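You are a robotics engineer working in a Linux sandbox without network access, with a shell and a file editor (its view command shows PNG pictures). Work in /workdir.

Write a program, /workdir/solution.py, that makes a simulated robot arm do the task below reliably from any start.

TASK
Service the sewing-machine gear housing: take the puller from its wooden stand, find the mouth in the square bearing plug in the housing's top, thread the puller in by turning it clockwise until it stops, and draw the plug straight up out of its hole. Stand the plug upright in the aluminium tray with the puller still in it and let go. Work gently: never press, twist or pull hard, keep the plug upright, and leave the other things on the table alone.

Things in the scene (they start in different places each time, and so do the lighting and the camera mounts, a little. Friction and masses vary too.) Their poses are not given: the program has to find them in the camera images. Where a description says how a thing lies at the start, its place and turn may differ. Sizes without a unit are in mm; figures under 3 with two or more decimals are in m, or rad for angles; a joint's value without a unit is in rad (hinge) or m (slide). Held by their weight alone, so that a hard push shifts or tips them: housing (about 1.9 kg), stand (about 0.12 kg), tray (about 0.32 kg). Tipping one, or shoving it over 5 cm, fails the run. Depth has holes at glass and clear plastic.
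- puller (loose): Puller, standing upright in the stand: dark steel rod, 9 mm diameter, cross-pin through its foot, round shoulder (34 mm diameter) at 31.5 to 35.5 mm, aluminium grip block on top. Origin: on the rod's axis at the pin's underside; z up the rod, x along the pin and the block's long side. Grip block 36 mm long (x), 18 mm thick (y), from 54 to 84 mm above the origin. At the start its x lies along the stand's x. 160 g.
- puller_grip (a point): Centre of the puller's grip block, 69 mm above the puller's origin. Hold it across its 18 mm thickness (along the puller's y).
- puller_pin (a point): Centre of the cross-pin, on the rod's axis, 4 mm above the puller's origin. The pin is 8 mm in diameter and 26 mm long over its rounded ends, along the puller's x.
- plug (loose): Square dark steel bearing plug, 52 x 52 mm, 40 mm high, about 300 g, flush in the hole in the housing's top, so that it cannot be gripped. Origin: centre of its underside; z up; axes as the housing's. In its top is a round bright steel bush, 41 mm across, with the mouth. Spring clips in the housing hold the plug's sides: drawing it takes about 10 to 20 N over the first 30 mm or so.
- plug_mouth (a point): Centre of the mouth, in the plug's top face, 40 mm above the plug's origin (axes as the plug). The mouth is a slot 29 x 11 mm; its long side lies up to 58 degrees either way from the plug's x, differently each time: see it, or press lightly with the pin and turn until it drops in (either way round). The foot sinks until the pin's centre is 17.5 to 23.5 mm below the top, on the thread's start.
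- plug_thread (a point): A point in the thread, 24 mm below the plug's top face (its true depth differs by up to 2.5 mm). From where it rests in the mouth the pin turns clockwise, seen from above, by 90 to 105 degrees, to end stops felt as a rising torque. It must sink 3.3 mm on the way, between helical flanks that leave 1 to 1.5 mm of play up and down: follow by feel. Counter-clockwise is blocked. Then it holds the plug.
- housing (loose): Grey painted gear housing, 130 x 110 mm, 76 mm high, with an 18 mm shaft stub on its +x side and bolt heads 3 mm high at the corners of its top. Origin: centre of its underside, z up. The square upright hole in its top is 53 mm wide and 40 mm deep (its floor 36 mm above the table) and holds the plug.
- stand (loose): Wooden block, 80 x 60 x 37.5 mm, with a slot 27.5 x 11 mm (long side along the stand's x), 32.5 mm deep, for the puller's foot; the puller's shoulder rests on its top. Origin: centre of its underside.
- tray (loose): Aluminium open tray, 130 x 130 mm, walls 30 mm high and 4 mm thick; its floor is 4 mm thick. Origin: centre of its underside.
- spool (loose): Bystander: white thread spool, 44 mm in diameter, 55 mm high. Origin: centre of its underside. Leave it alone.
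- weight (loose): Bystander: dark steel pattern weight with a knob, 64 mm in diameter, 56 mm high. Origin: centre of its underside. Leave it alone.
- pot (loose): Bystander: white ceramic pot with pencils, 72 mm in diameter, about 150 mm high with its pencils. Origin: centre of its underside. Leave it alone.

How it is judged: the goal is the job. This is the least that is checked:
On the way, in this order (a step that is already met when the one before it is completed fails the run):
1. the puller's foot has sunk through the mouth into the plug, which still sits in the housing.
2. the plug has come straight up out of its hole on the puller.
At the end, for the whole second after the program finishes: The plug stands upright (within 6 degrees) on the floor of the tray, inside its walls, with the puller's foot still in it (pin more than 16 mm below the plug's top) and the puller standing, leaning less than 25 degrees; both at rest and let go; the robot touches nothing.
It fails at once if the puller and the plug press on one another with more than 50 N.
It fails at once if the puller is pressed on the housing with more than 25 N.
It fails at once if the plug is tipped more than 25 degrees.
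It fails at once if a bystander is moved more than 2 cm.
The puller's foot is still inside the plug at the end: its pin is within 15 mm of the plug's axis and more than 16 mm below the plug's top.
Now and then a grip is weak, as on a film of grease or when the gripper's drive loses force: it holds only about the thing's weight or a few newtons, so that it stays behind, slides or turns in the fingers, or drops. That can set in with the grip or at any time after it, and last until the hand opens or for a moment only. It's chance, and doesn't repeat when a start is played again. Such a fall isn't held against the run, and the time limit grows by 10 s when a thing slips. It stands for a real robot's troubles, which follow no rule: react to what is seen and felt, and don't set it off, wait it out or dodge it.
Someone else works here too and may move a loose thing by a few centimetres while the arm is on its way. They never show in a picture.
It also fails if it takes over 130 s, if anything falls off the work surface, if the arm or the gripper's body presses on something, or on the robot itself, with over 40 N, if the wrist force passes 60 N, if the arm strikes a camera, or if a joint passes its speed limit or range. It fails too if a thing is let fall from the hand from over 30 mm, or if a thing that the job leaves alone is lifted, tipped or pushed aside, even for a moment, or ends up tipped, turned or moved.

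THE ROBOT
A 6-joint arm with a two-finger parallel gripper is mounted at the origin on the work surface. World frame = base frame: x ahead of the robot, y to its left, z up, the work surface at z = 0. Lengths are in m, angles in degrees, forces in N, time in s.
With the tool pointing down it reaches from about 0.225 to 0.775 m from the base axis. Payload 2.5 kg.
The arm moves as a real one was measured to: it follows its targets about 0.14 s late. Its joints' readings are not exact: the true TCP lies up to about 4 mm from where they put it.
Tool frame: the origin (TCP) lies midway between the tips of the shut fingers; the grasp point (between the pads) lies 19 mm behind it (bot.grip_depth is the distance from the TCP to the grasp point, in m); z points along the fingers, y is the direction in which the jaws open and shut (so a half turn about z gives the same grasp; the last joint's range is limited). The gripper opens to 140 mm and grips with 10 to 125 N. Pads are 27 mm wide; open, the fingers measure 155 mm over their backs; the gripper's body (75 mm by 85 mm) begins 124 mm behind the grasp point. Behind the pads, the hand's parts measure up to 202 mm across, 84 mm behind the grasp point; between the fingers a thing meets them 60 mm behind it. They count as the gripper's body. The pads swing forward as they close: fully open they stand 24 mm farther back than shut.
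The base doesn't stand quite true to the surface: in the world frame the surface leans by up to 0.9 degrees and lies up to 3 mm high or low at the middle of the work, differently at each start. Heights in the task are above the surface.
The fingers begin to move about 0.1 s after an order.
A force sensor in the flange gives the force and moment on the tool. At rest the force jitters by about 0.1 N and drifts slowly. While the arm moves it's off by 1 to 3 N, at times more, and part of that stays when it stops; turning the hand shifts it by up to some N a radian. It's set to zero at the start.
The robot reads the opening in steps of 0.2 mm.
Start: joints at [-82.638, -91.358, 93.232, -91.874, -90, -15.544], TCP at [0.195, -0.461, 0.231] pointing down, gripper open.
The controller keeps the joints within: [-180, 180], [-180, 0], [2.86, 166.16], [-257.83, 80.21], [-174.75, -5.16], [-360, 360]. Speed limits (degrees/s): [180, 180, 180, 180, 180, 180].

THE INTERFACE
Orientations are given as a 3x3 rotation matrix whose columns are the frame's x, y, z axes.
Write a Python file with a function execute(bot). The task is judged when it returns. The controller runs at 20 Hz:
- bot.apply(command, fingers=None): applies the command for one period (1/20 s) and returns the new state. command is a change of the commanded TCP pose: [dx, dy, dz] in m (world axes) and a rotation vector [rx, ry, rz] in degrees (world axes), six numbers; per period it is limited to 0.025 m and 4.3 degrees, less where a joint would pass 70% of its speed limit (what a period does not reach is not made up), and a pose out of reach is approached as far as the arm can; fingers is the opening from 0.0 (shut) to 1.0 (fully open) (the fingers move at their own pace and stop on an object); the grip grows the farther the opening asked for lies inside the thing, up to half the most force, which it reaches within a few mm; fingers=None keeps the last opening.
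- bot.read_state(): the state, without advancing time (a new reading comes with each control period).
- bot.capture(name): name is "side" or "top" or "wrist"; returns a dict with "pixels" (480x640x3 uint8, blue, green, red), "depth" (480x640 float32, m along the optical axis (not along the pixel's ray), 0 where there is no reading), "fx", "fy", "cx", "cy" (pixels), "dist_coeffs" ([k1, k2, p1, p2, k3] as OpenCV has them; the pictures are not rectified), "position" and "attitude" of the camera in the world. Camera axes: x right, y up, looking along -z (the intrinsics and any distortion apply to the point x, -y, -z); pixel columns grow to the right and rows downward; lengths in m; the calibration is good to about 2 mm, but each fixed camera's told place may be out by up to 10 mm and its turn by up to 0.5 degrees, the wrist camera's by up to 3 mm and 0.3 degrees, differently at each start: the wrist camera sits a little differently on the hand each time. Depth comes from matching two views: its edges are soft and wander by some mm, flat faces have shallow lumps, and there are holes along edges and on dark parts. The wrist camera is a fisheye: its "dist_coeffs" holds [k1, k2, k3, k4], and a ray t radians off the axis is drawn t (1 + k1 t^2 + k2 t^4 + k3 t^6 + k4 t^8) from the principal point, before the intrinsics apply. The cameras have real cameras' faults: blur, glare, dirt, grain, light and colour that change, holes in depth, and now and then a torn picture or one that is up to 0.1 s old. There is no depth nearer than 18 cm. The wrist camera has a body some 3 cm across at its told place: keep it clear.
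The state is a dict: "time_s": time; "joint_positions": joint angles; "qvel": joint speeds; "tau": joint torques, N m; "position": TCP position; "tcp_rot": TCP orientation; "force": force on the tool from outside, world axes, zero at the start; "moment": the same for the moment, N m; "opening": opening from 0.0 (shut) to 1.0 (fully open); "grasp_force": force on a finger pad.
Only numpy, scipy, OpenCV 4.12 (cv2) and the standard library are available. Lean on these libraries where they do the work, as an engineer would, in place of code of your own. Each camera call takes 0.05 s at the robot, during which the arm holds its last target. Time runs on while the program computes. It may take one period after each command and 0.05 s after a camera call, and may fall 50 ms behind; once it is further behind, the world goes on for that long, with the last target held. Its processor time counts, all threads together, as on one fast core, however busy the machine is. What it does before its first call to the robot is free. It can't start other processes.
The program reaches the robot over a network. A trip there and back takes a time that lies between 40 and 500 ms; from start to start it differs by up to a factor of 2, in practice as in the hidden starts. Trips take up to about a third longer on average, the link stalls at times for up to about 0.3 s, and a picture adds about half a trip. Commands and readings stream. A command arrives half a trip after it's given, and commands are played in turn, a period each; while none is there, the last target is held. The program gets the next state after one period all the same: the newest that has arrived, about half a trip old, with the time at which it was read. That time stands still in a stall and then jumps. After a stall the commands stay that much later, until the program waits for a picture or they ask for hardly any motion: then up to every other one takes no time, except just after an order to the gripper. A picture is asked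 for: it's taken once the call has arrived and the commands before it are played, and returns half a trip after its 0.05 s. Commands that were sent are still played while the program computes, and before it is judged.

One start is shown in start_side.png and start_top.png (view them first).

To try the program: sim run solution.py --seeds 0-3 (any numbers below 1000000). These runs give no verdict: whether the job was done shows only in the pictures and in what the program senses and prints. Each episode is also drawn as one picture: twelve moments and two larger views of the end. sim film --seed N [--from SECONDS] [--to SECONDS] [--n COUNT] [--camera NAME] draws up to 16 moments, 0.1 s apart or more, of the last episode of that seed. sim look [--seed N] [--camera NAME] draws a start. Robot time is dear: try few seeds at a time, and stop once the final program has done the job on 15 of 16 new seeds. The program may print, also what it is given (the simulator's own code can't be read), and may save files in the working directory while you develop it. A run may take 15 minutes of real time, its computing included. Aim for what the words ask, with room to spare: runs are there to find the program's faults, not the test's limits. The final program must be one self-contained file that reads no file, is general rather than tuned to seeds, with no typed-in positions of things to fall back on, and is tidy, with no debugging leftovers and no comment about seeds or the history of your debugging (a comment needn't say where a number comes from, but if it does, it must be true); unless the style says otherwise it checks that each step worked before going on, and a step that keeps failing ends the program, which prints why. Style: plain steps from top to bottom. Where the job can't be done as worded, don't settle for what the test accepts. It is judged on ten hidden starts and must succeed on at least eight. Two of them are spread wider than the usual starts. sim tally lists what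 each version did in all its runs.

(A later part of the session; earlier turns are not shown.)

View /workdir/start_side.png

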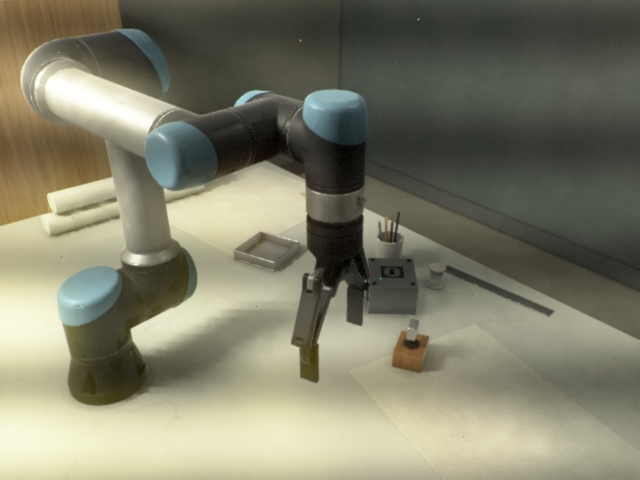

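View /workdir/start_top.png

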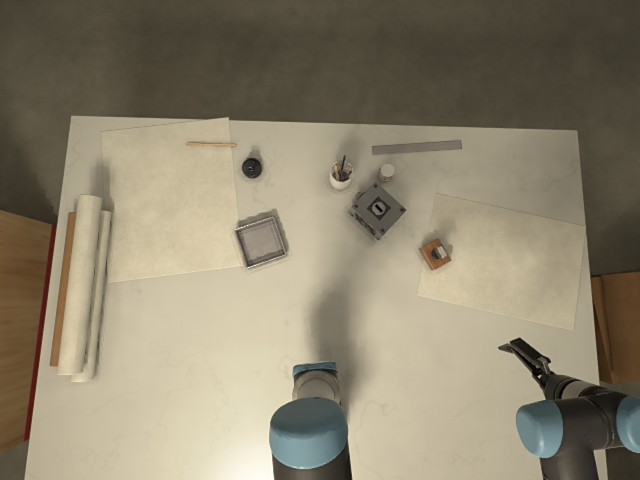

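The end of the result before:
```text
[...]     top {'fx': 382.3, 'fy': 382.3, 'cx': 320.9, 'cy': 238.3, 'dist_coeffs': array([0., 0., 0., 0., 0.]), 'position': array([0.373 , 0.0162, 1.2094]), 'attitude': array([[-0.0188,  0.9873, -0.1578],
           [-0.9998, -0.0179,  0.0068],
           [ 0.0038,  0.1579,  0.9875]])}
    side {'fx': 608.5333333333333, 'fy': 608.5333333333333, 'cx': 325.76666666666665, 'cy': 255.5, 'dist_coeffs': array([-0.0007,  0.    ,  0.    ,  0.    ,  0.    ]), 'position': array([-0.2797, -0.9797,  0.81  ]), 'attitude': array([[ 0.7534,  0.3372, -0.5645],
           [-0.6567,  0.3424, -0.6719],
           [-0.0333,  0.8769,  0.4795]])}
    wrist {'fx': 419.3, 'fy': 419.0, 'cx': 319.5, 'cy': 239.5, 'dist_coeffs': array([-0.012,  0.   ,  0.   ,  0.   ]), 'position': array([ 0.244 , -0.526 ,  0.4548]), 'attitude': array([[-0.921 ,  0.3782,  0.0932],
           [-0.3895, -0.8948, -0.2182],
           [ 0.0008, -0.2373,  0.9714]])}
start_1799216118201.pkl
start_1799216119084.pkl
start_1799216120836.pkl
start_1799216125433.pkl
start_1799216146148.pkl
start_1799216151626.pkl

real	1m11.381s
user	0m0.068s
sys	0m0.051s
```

```bash
cd /workdir; cat > v1.py <<'E'
import pickle,glob,numpy as np,cv2
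np.set_printoptions(precision=4,suppress=True)
out=[]
for f in sorted(glob.glob('d/start_*')):
    D=pickle.load(open(f,'rb')); c=D['top'][0]
    s=D['state'];w=D['wrist'][0]
    print(s['tcp_rot'].T@(w['position']-s['position']),s['tcp_rot'].T@w['attitude'])
    v,u=np.mgrid[:480,:640]
    row=[cv2.resize(c['pixels'][130:330,160:500],None,fx=2,fy=2,interpolation=cv2.INTER_CUBIC)]
    for c in D['top'][:2]:
        d=c['depth']
        P=np.stack([(u-c['cx'])/c['fx']*d,-(v-c['cy'])/c['fy']*d,-d],-1)@c['attitude'].T+c['position']
        z=P[...,2]
        m=(d>0)&(abs(z)<.03)&(P[...,0]>.2)&(P[...,0]<.8)&(abs(P[...,1])<.5)
        A=np.c_[P[m][:,:2],np.ones(m.sum())];k=np.linalg.lstsq(A,z[m],rcond=None)[0];print(k,np.std(A@k-z[m]))
        z=z-P[...,:2]@k[:2]-k[2]
        im=cv2.applyColorMap(np.clip((z+.01)/.11*255,0,255).astype(np.uint8),cv2.COLORMAP_TURBO);im[d==0]=0
        row.append(cv2.resize(im[130:330,160:500],None,fx=2,fy=2,interpolation=cv2.INTER_NEAREST))
    out.append(np.hstack(row))
cv2.imwrite('m.png',np.vstack(out[:3]));cv2.imwrite('m2.png',np.vstack(out[3:]))
E
python3 v1.py
```

View /workdir/m.png

View /workdir/m2.png

```text
[ 0.0795 -0.02   -0.2236] [[ 0.0003  0.9714  0.2373]
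 [ 1.     -0.0001 -0.0009]
 [-0.0008  0.2373 -0.9714]]
[ 0.0142 -0.0013 -0.0048] 0.004223807834858228
[ 0.0142 -0.0016 -0.0047] 0.004168400539785195
[ 0.0795 -0.02   -0.2236] [[ 0.0003  0.9714  0.2373]
 [ 1.     -0.0001 -0.0009]
 [-0.0008  0.2373 -0.9714]]
[-0.0115  0.0078 -0.0056] 0.005742170296463013
[-0.0115  0.0073 -0.0057] 0.005604870276186175
[ 0.0795 -0.02   -0.2236] [[ 0.0003  0.9714  0.2373]
 [ 1.     -0.0001 -0.0009]
 [-0.0008  0.2373 -0.9714]]
[0.0081 0.0106 0.0033] 0.003926517538821333
[0.0081 0.0105 0.0034] 0.003909849914145139
[ 0.0795 -0.02   -0.2236] [[ 0.0003  0.9714  0.2373]
 [ 1.     -0.0001 -0.0009]
 [-0.0008  0.2373 -0.9714]]
[-0.0004  0.0096  0.0057] 0.003942613447461092
[-0.0011  0.0095  0.0059] 0.0038276280489077047
[ 0.0795 -0.02   -0.2236] [[ 0.0003  0.9714  0.2373]
 [ 1.     -0.0001 -0.0009]
 [-0.0008  0.2373 -0.9714]]
[-0.0075 -0.0021 -0.0053] 0.005207168968446567
[-0.0076 -0.0021 -0.0052] 0.005211924853002127
[ 0.0795 -0.02   -0.2236] [[ 0.0003  0.9714  0.2373]
 [ 1.     -0.0001 -0.0009]
 [-0.0008  0.2373 -0.9714]]
[ 0.0021  0.0138 -0.0074] 0.005288499315725188
[ 0.0022  0.0139 -0.0075] 0.005266470511724679
```

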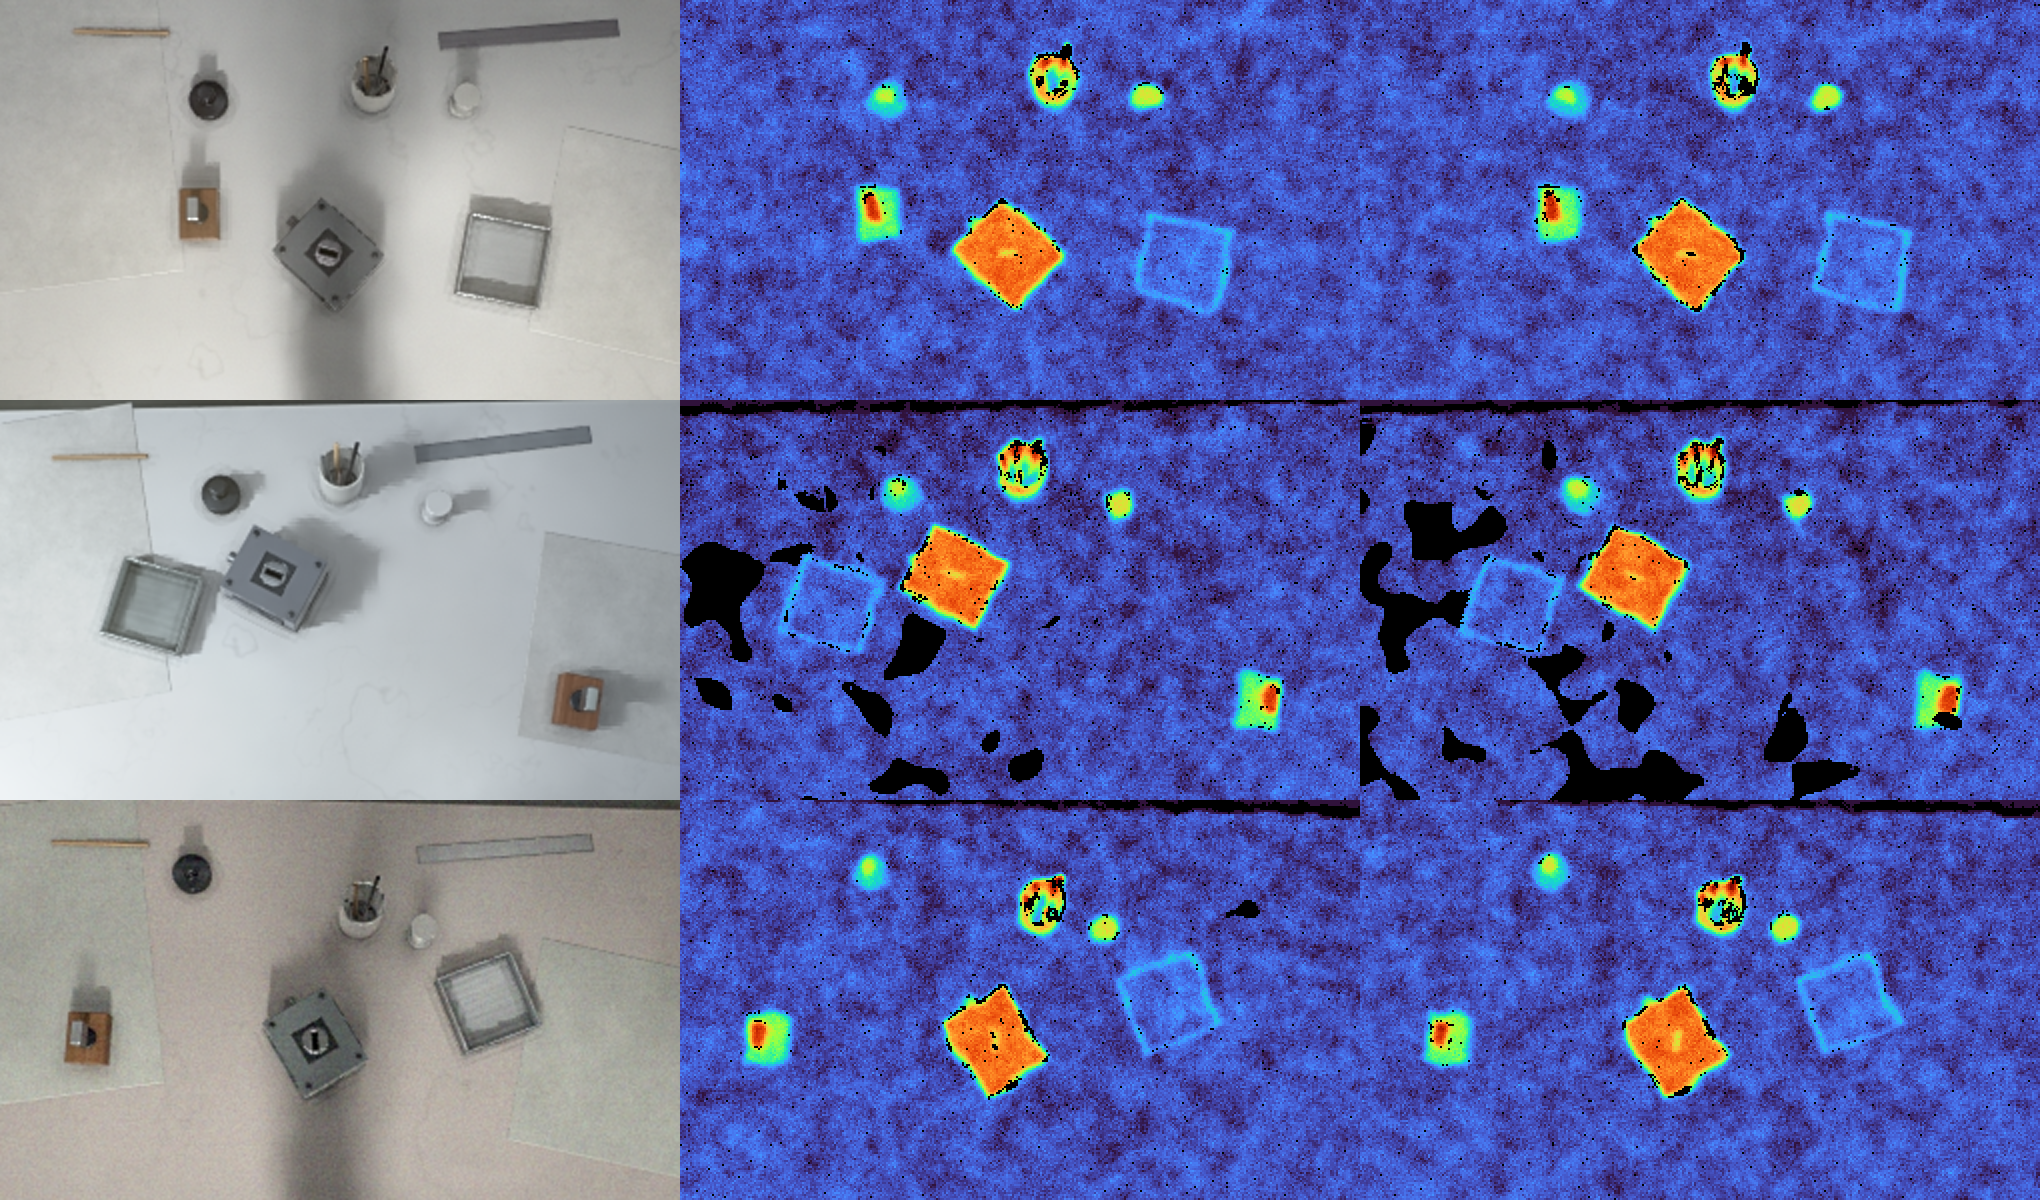

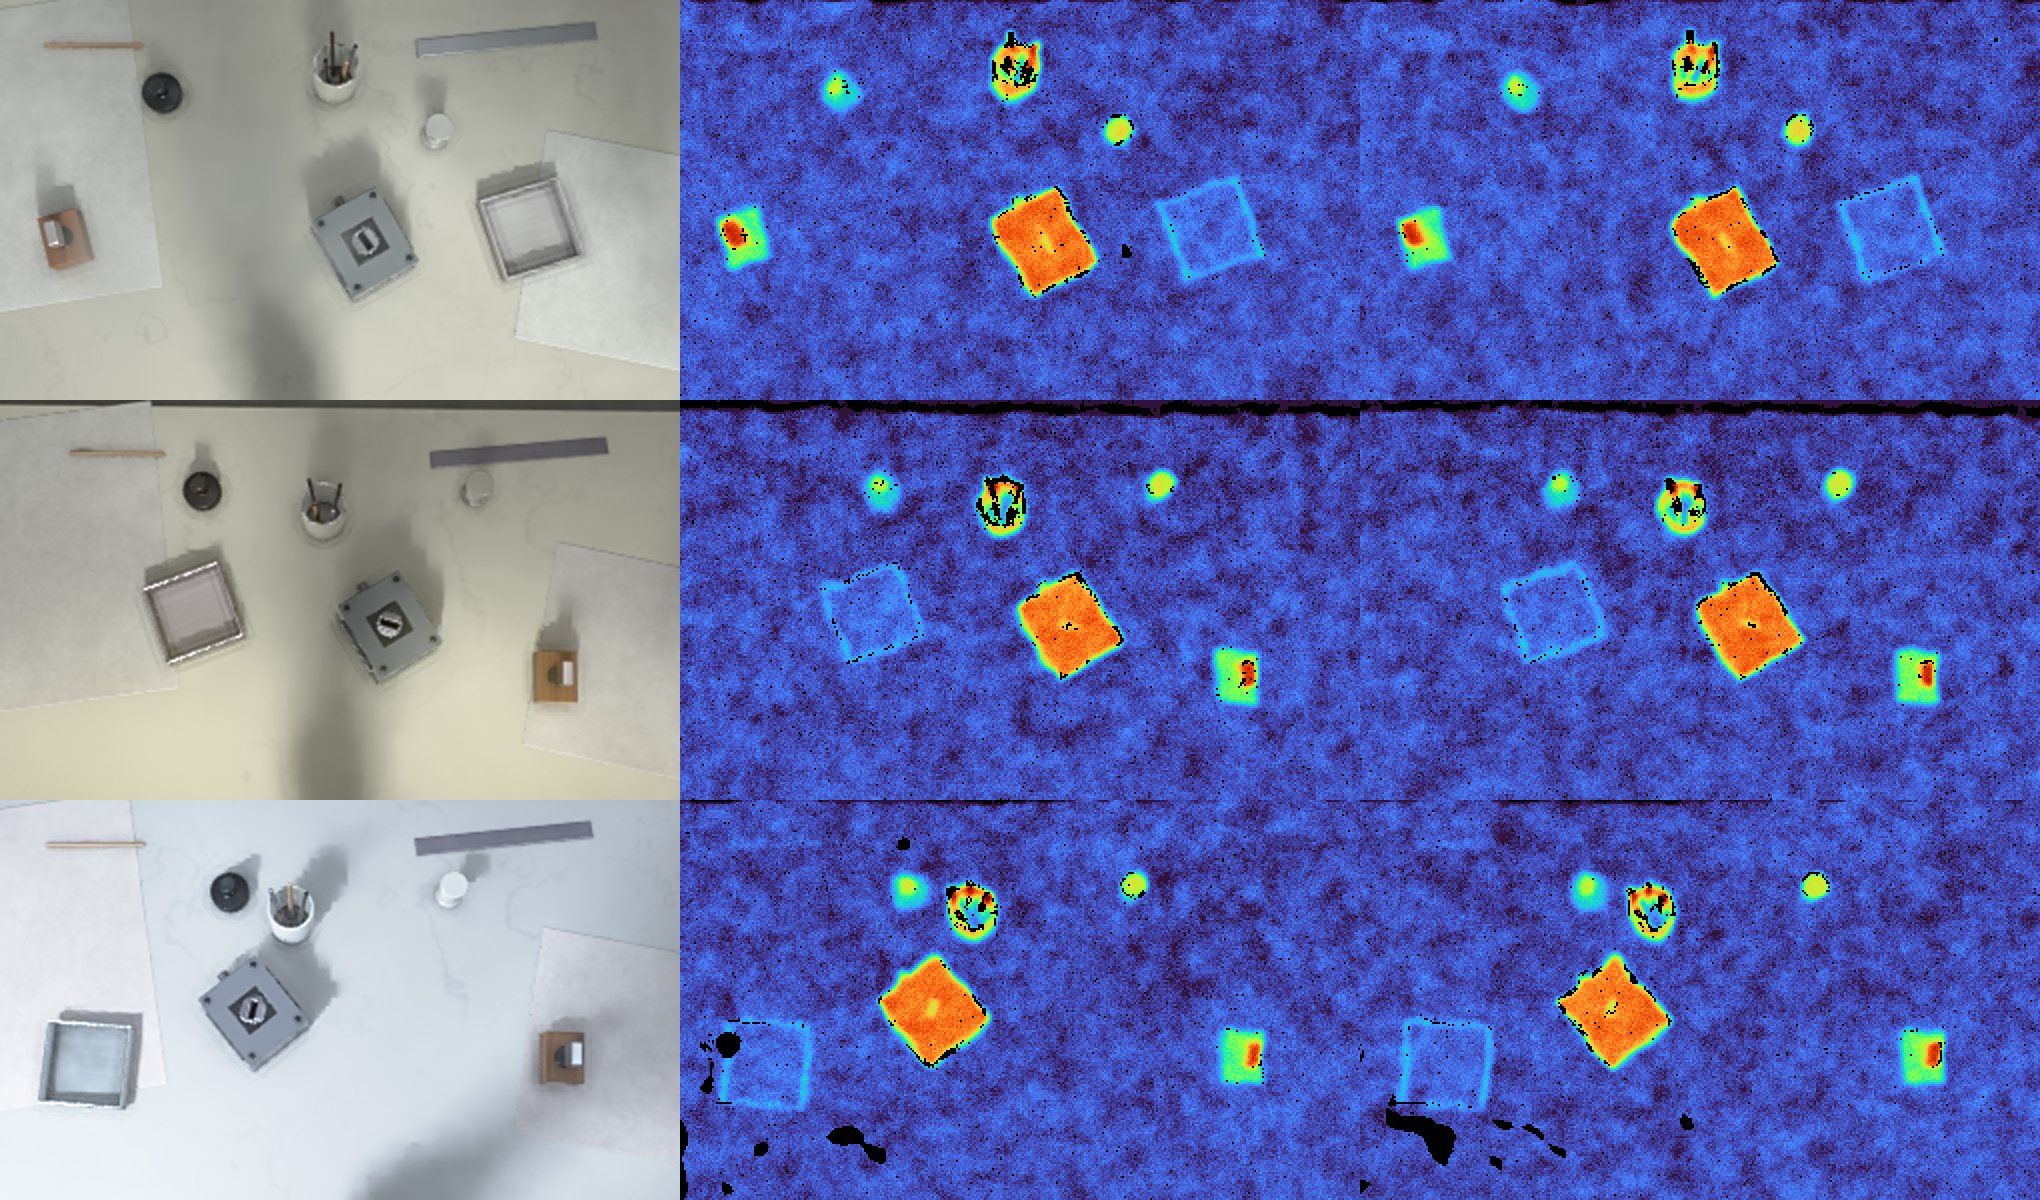

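```bash
cd /workdir; cat > base.py <<'E'
import cv2
import numpy as np
from scipy.spatial.transform import Rotation

DT = 0.05
UP = np.array([0.0, 0.0, 1.0])
FLIP = np.array([1.0, -1.0, -1.0])

def intrinsics(shot):
    return np.array([[shot["fx"], 0, shot["cx"]], [0, shot["fy"], shot["cy"]], [0, 0, 1.0]])

def cloud(shot, step=1):
    v, u = np.mgrid[0:480:step, 0:640:step]
    depth = shot["depth"][::step, ::step]
    seen = depth > 0
    pixels = np.stack([u[seen], v[seen]], -1).astype(float)[:, None]
    lens = cv2.fisheye if len(shot["dist_coeffs"]) == 4 else cv2
    rays = lens.undistortPoints(pixels, intrinsics(shot), np.asarray(shot["dist_coeffs"], float))[:, 0]
    local = np.c_[rays, np.ones(len(rays))] * depth[seen, None] * FLIP
    return local @ shot["attitude"].T + shot["position"]

def fit_plane(points, bands):
    design = np.c_[points[:, :2], np.ones(len(points))]
    plane = np.zeros(3)
    for band in bands:
        near = np.abs(points[:, 2] - design @ plane) < band
        plane = np.linalg.lstsq(design[near], points[near, 2], rcond=None)[0]
    return plane

def box(x, y, length, width):
    return (np.abs(x) < length / 2) & (np.abs(y) < width / 2)

def housing_shape(x, y):
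    return 0.076 * box(x, y, 0.130, 0.110), box(x, y, 0.150, 0.130)
def stand_shape(x, y):
    return 0.0375 * box(x, y, 0.080, 0.060) + 0.045 * box(x, y, 0.036, 0.018), box(x, y, 0.105, 0.085)
def tray_shape(x, y):
    return 0.011 * box(x, y, 0.136, 0.136) - 0.008 * box(x, y, 0.114, 0.114), box(x, y, 0.160, 0.160)

def height_map(points, low, high, cell):
    edges = [np.arange(a, b, cell) for a, b in zip(low, high)]
    count = np.histogram2d(points[:, 0], points[:, 1], edges)[0].astype(np.float32)
    total = np.histogram2d(points[:, 0], points[:, 1], edges, weights=points[:, 2])[0].astype(np.float32)
    return total / np.maximum(count, 1), (count > 0).astype(np.float32)

def match(height, known, low, cell, shape, turns):
    n = int(0.115 / cell)
    x, y = np.mgrid[-n:n + 1, -n:n + 1] * cell
    best = (np.inf, None, None)
    for yaw in turns:
        c, s = np.cos(np.radians(yaw)), np.sin(np.radians(yaw))
        model, mask = (a.astype(np.float32) for a in shape(c * x + s * y, c * y - s * x))
        model = cv2.GaussianBlur(model, (0, 0), 0.8) * mask
        f = lambda a, k: cv2.filter2D(a, -1, k, borderType=cv2.BORDER_CONSTANT)
        energy = f(known, model ** 2)
        misfit = (f(height ** 2, mask) - 2 * f(height, model) + energy) / np.maximum(energy, 1e-9)
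        misfit[energy < 0.5 * np.sum(model ** 2)] = np.inf
        at = np.unravel_index(np.argmin(misfit), misfit.shape)
        if misfit[at] < best[0]:
            m2=misfit.copy(); m2[max(at[0]-15,0):at[0]+15,max(at[1]-15,0):at[1]+15]=9
            best = (misfit[at], low + (np.array(at) + 0.5) * cell, yaw, m2.min())
    return best

def survey(shots):
    points = np.vstack([cloud(s) for s in shots])
    r = np.hypot(points[:, 0], points[:, 1])
    points = points[(r > 0.18) & (r < 0.88) & (points[:, 0] > 0) & (points[:, 2] < 0.17)& (points[:, 2] > -0.05)]
    plane = fit_plane(points[::7], (0.04, 0.015, 0.006))
    points[:, 2] -= points[:, :2] @ plane[:2] + plane[2]
    low = np.array([0, -0.8])
    h, k = height_map(points, low, (0.88, 0.8), 0.004)
    return [match(h, k, low, 0.004, sh, range(0, t, 10)) for sh, t in ((housing_shape, 180), (stand_shape, 180), (tray_shape, 90))]
E
cat > t1.py <<'E'
from base import *
import pickle,glob,time
np.set_printoptions(precision=4,suppress=True)
for f in sorted(glob.glob('d/start_*')):
    D=pickle.load(open(f,'rb'));t=time.process_time()
    print(survey(D['top'][:2]),time.process_time()-t)
E
python3 t1.py
```

```text
[(np.float32(0.041644268), array([0.494, 0.018]), 50, np.float32(0.37305754)), (np.float32(0.084370926), array([0.554, 0.226]), 10, np.float32(0.33899722)), (np.float32(0.57923424), array([ 0.49 , -0.258]), 80, np.float32(0.8166076))] 4.92744342
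[(np.float32(0.04907372), array([0.63 , 0.102]), 60, np.float32(0.32383645)), (np.float32(0.09045262), array([ 0.426, -0.374]), 170, np.float32(0.25740623)), (np.float32(0.6949372), array([0.598, 0.306]), 70, np.float32(0.76693946))] 4.343546961
[(np.float32(0.04958605), array([0.534, 0.018]), 30, np.float32(0.41243148)), (np.float32(0.06277374), array([0.538, 0.374]), 0, np.float32(0.28470087)), (np.float32(0.7833607), array([ 0.61 , -0.262]), 20, np.float32(0.8535854))] 4.7271337429999996
[(np.float32(0.04440286), array([ 0.534, -0.058]), 30, np.float32(0.3897228)), (np.float32(0.08624782), array([0.546, 0.406]), 20, np.float32(0.3260648)), (np.float32(0.54923636), array([ 0.558, -0.322]), 20, np.float32(0.7810586))] 4.246249065999999
[(np.float32(0.046349697), array([ 0.558, -0.074]), 30, np.float32(0.3938864)), (np.float32(0.07736474), array([ 0.482, -0.346]), 0, np.float32(0.29679418)), (np.float32(0.7391046), array([0.582, 0.238]), 20, np.float32(0.82251066))] 4.061008352999998
[(np.float32(0.057419673), array([0.57 , 0.114]), 40, np.float32(0.37717915)), (np.float32(0.07456616), array([ 0.494, -0.37 ]), 170, np.float32(0.29606965)), (np.float32(0.6860493), array([0.498, 0.382]), 80, np.float32(0.83114475))] 3.9593541240000008
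```

```bash
cd /workdir; python3 - <<'E'
import re
s=open('base.py').read()
a=s.index('def cloud'); b=s.index('def fit_plane')
s=s[:a]+'''cv2.setNumThreads(1)
RAYS = {}
def cloud(shot, step=1):
    key = (shot["fx"], step)
    if key not in RAYS:
        v, u = np.mgrid[0:480:step, 0:640:step]
        pixels = np.stack([u, v], -1).astype(np.float32).reshape(-1, 1, 2)
        lens = cv2.fisheye if len(shot["dist_coeffs"]) == 4 else cv2
        rays = lens.undistortPoints(pixels, intrinsics(shot), np.asarray(shot["dist_coeffs"], float))[:, 0]
        RAYS[key] = np.c_[rays, np.ones(len(rays))] * FLIP
    depth = shot["depth"][::step, ::step].reshape(-1, 1)
    local = (RAYS[key] * depth)[depth[:, 0] > 0]
    return cv2.transform(local[None], np.c_[shot["attitude"], shot["position"]])[0]

'''+s[b:]
a=s.index('def height_map'); b=s.index('def match')
s=s[:a]+'''def height_map(points, low, high, cell):
    size = np.round((np.asarray(high) - low) / cell).astype(int)
    index = np.floor((points[:, :2] - low) / cell).astype(int)
    inside = np.all((index >= 0) & (index < size), axis=1)
    flat = np.ravel_multi_index(index[inside].T, size)
    count, total = (cv2.GaussianBlur(np.bincount(flat, w, size.prod()).reshape(size).astype(np.float32), (0, 0), 0.8)
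                    for w in (None, points[inside, 2]))
    known = (count > 0.2).astype(np.float32)
    return known * total / np.maximum(count, 0.2), known

'''+s[b:]
s=s.replace("0.004)","0.005)").replace("low, 0.004","low, 0.005")
open('base.py','w').write(s)
E
python3 t1.py;  python3 -m cProfile -s tottime t1.py | sed -n 7,25p
```

```text
[(np.float32(0.037417702), array([0.4925, 0.0175]), 50, np.float32(0.28830934)), (np.float32(0.07332692), array([0.5575, 0.2275]), 10, np.float32(0.3320092)), (np.float32(0.40651894), array([ 0.4925, -0.2575]), 80, np.float32(0.67835116))] 3.048272599
[(np.float32(0.05766457), array([0.6325, 0.1025]), 60, np.float32(0.26281548)), (np.float32(0.06995606), array([ 0.4275, -0.3775]), 170, np.float32(0.24821706)), (np.float32(0.44840845), array([0.5975, 0.3075]), 70, np.float32(0.56883264))] 2.781151595
[(np.float32(0.04407069), array([0.5375, 0.0175]), 30, np.float32(0.32200888)), (np.float32(0.060926225), array([0.5425, 0.3775]), 10, np.float32(0.29642966)), (np.float32(0.5379216), array([ 0.6125, -0.2625]), 20, np.float32(0.72595143))] 2.8205436959999997
[(np.float32(0.042058527), array([ 0.5325, -0.0575]), 30, np.float32(0.3252399)), (np.float32(0.06846327), array([0.5475, 0.4075]), 20, np.float32(0.3129433)), (np.float32(0.32807827), array([ 0.5575, -0.3225]), 20, np.float32(0.6602375))] 3.1561887239999997
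[(np.float32(0.05259545), array([ 0.5575, -0.0775]), 30, np.float32(0.3274052)), (np.float32(0.055983145), array([ 0.4825, -0.3475]), 170, np.float32(0.2707781)), (np.float32(0.47462022), array([0.5825, 0.2375]), 20, np.float32(0.6966967))] 3.2059797089999993
[(np.float32(0.056832235), array([0.5725, 0.1125]), 40, np.float32(0.32066256)), (np.float32(0.065723374), array([ 0.4975, -0.3725]), 170, np.float32(0.28685743)), (np.float32(0.438804), array([0.4975, 0.3825]), 80, np.float32(0.7143728))] 3.3521467519999995
         516084 function calls (501374 primitive calls) in 19.847 seconds

   Ordered by: internal time

   ncalls  tottime  percall  cumtime  percall filename:lineno(function)
      810   17.793    0.022   17.793    0.022 {filter2D}
       12    0.162    0.014    0.283    0.024 base.py:14(cloud)
       18    0.161    0.009   18.024    1.001 base.py:54(match)
        6    0.140    0.023   18.704    3.117 base.py:72(survey)
        6    0.103    0.017    0.144    0.024 base.py:44(height_map)
      363    0.083    0.000    0.083    0.000 {built-in method marshal.loads}
    64/61    0.079    0.001    0.089    0.001 {built-in method _imp.create_dynamic}
        1    0.063    0.063    0.063    0.063 {undistortPoints}
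        6    0.056    0.009    0.056    0.009 shape_base.py:220(vstack)
      389    0.034    0.000    0.034    0.000 {method 'reduce' of 'numpy.ufunc' objects}
        6    0.029    0.005    0.057    0.010 base.py:26(fit_plane)
        6    0.025    0.004    0.025    0.004 {built-in method _pickle.load}
    64/26    0.024    0.000    0.668    0.026 {built-in method _imp.exec_dynamic}
      239    0.023    0.000    0.024    0.000 {built-in method builtins.eval}
```

```bash
cd /workdir; python3 - <<'E'
s=open('base.py').read()
a=s.index('def box(')
s=s[:a]+'''CELL = 0.005

def turn2(yaw):
    c, s = np.cos(np.radians(yaw)), np.sin(np.radians(yaw))
    return np.array([[c, -s], [s, c]])

class HeightMap:
    """Heights above the table on a grid turned by yaw, with sums over boxes around each cell."""
    def __init__(self, points, yaw):
        self.axes = turn2(yaw)
        x, y = (points[:, 0] * a + points[:, 1] * b for a, b in self.axes.T)
        self.low = np.array([x.min(), y.min()])
        i, j = ((x - self.low[0]) / CELL).astype(int), ((y - self.low[1]) / CELL).astype(int)
        size = (i.max() + 1, j.max() + 1)
        count, total = (cv2.GaussianBlur(np.bincount(i * size[1] + j, w, size[0] * size[1])
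                                         .reshape(size).astype(np.float32), (3, 3), 0.6) for w in (None, points[:, 2]))
        self.known = (count > 0.15).astype(np.float32)
        self.height = self.known * total / np.maximum(count, 0.15)

    @staticmethod
    def sum(values, length, width):
        size = [2 * int(side / CELL / 2) + 1 for side in (width, length)]
        return cv2.boxFilter(values, -1, size, normalize=False, borderType=cv2.BORDER_CONSTANT)

    def mean(self, length, width):
        return self.sum(self.height, length, width) / (self.sum(self.known, length, width) + 3)

    def steps_fit(self, steps, length, width):
        """1 where stacked boxes (length, width, top) explain the heights in a window, 0 on the bare table."""
        cross, energy, below = 0, 1e-9, 0
        for a, b, top in steps:
            cross = cross + (top - below) * self.sum(self.height, a, b)
            energy = energy + (top ** 2 - below ** 2) * self.sum(self.known, a, b)
            below = top
        return (2 * cross - self.sum(self.height ** 2, length, width)) / np.maximum(energy, 0.7 * energy.max())

def housing_score(m):
    return m.steps_fit([(0.125, 0.105, 0.076)], 0.150, 0.130)
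def stand_score(m):
    return m.steps_fit([(0.075, 0.055, 0.0375), (0.035, 0.015, 0.085)], 0.105, 0.085)
def tray_score(m):
    walls = [np.roll(wall, side * 12, axis) for axis, wall in enumerate((m.mean(0.015, 0.115), m.mean(0.115, 0.015))) for side in (-1, 1)]
    return (np.min(walls, 0) - np.maximum(m.mean(0.09, 0.09), 0.002))/0.01

def best_match(points, scores, turns):
    best = [(-np.inf,)] * len(scores)
    for yaw in turns:
        m = HeightMap(points, yaw)
        for k, score in enumerate(scores):
            s = score(m)
            at = np.unravel_index(np.argmax(s), s.shape)
            if s[at] > best[k][0]:
                m2=s.copy(); m2[max(at[0]-10,0):at[0]+10,max(at[1]-10,0):at[1]+10]=-9
                best[k] = (float(s[at]), m.axes @ (m.low + (np.array(at) + 0.5) * CELL), yaw, float(m2.max()))
    return best

def survey(shots):
    points = np.vstack([cloud(s) for s in shots])
    r = np.hypot(points[:, 0], points[:, 1])
    points = points[(r > 0.18) & (r < 0.88) & (points[:, 0] > 0) & (points[:, 2] < 0.17)& (points[:, 2] > -0.05)]
    plane = fit_plane(points[::17], (0.04, 0.015, 0.006))
    points[:, 2] -= points[:, 0] * plane[0] + points[:, 1] * plane[1] + plane[2]
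    return best_match(points[points[:,2]>-0.012], (housing_score, stand_score, tray_score), range(0,180,10))
'''
open('base.py','w').write(s)
E
python3 t1.py | sed -E 's/([0-9]\.[0-9]{3})[0-9]+/\1/g'
cat > ex_body.py <<'E'

import pickle,time
def down(yaw):
    return Rotation.from_euler("xz", [180, yaw], degrees=True)
class Arm:
    def __init__(s,bot):
        s.bot=bot; s.st=bot.read_state(); s.p=s.st['position'].copy(); R=s.st['tcp_rot']; s.yaw=np.degrees(np.arctan2(R[1,0],R[0,0])); s.log=[]; s.tag=''
    def step(s,dp=(0,0,0),dy=0,f=None):
        s.st=s.bot.apply(np.r_[dp,0,0,dy],f); s.p=s.p+dp; s.yaw+=dy; s.log.append((s.tag,s.p.copy(),s.yaw,s.st))
    def move(s,p,yaw,v=0.3,f=None):
        d=np.array(p)-s.p; dy=yaw-s.yaw
        n=int(max(np.linalg.norm(d)/v,abs(dy)/75,0.3)*1.57/DT)+1
        for k in np.diff((1-np.cos(np.linspace(0,np.pi,n+1)))/2): s.step(d*k,dy*k,f)
    def wait(s,t,f=None):
        for _ in range(int(t/DT)): s.step(f=f)
def execute(bot):
    np.set_printoptions(precision=4,suppress=True)
    a=Arm(bot); shots=[]
    def snap(tag):
        a.wait(0.35); c=bot.capture('wrist'); shots.append((tag,c,bot.read_state())); return c
    tops=[bot.capture('top') for _ in range(2)]
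    H,S,T=survey(tops); print(H,S,T)
    def view(xy,z,yaw,off=0.035):
        a.move(np.r_[xy-turn2(yaw)@[off,0.02],z],yaw)
    view(T[1],0.2,0,0.06); snap('tray')
    view(H[1],0.2,0); snap('high')
    view(H[1],0.17,-90); snap('housing')
    view(H[1],0.17,90); snap('housing')
    view(H[1],0.17,0);view(H[1],0.11,0); snap('housing');view(H[1],0.18,0)
    y=(S[2]+90)%180-90
    view(S[1],0.18,y);snap('stand'); view(S[1],0.115,y,0.06); snap('stand')
    a.move(np.r_[S[1],0.115],y,f=0.4); snap('stand')
    a.wait(1.2,f=0.0); snap('shut')
    pickle.dump(dict(shots=shots,log=a.log,tops=tops,sv=(H,S,T)),open('/workdir/d/ex_%d.pkl'%(time.time()*1000),'wb'))
E
cat base.py ex_body.py > ex.py; time sim run ex.py --seeds 6-9
```

```text
[(0.860, array([0.493, 0.016]), 50, 0.553), (0.775, array([0.554, 0.226]), 10, 0.636), (1.234, array([0.529, 0.147]), 120, 0.527)] 0.568
[(0.833, array([0.632, 0.101]), 60, 0.596), (0.770, array([ 0.428, -0.377]), 170, 0.707), (1.195, array([0.743, 0.039]), 10, 0.273)] 0.259
[(0.857, array([0.538, 0.019]), 30, 0.532), (0.813, array([0.537, 0.374]), 0, 0.677), (1.548, array([ 0.090, -0.724]), 30, 0.812)] 0.259
[(0.859, array([ 0.533, -0.058]), 30, 0.540), (0.778, array([0.545, 0.409]), 20, 0.671), (0.696, array([ 0.657, -0.126]), 90, 0.169)] 0.261
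[(0.837, array([ 0.558, -0.072]), 30, 0.509), (0.810, array([ 0.482, -0.346]), 0, 0.686), (0.934, array([0.661, 0.001]), 150, 0.172)] 0.272
[(0.833, array([0.569, 0.116]), 40, 0.520), (0.792, array([ 0.495, -0.372]), 170, 0.694), (0.945, array([0.701 , 0.139]), 140, 0.159)] 0.256
seed 6: ran (28.97 s, 0.28 s of it while the program computed)
  peaks (forces smoothed over 0.04 s; joint_speed as a share of its limit): {'wrist_N': 1.26, 'joint_speed': 0.44}
  printed:
    (0.8580003976821899, array([0.4878, 0.0409]), 40, 0.5434059500694275) (0.8138734698295593, array([ 0.5483, -0.3459]), 140, 0.6707978844642639) (0.7812744975090027, array([0.7994, 0.07  ]), 140, 0.25249236822128296)
seed 7: ran (28.15 s, 0.23 s of it while the program computed)
  peaks (forces smoothed over 0.04 s; joint_speed as a share of its limit): {'wrist_N': 1.28, 'joint_speed': 0.43}
  printed:
    (0.8498485684394836, array([0.5632, 0.1365]), 40, 0.5542491674423218) (0.8146674633026123, array([ 0.4059, -0.3599]), 170, 0.6622957587242126) (0.4992128908634186, array([0.4842, 0.3758]), 20, 0.046413253992795944)
seed 8: ran (24.83 s, 0.28 s of it while the program computed)
  peaks (forces smoothed over 0.04 s; joint_speed as a share of its limit): {'wrist_N': 2.08, 'joint_speed': 0.44}
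  printed:
    (0.8638587594032288, array([0.5232, 0.0113]), 60, 0.5964217782020569) (0.834498405456543, array([ 0.3825, -0.1969]), 0, 0.6928977966308594) (0.8300174474716187, array([0.6646, 0.013 ]), 130, 0.5286871790885925)
seed 9: ran (24.96 s, 0.24 s of it while the program computed)
  peaks (forces smoothed over 0.04 s; joint_speed as a share of its limit): {'wrist_N': 1.51, 'joint_speed': 0.43}
  printed:
    (0.834708034992218, array([0.6273, 0.044 ]), 50, 0.5797654986381531) (0.8537089228630066, array([0.4483, 0.252 ]), 150, 0.6577350497245789) (0.5251675844192505, array([ 0.6022, -0.2265]), 170, 0.06543107330799103)
seed 6 drawn, picture: /workdir/pics/film_10_6.png
seed 7 drawn, picture: /workdir/pics/film_10_7.png
seed 8 drawn, picture: /workdir/pics/film_10_8.png
seed 9 drawn, picture: /workdir/pics/film_10_9.png
4 run

real	1m15.683s
user	0m0.033s
sys	0m0.009s
```

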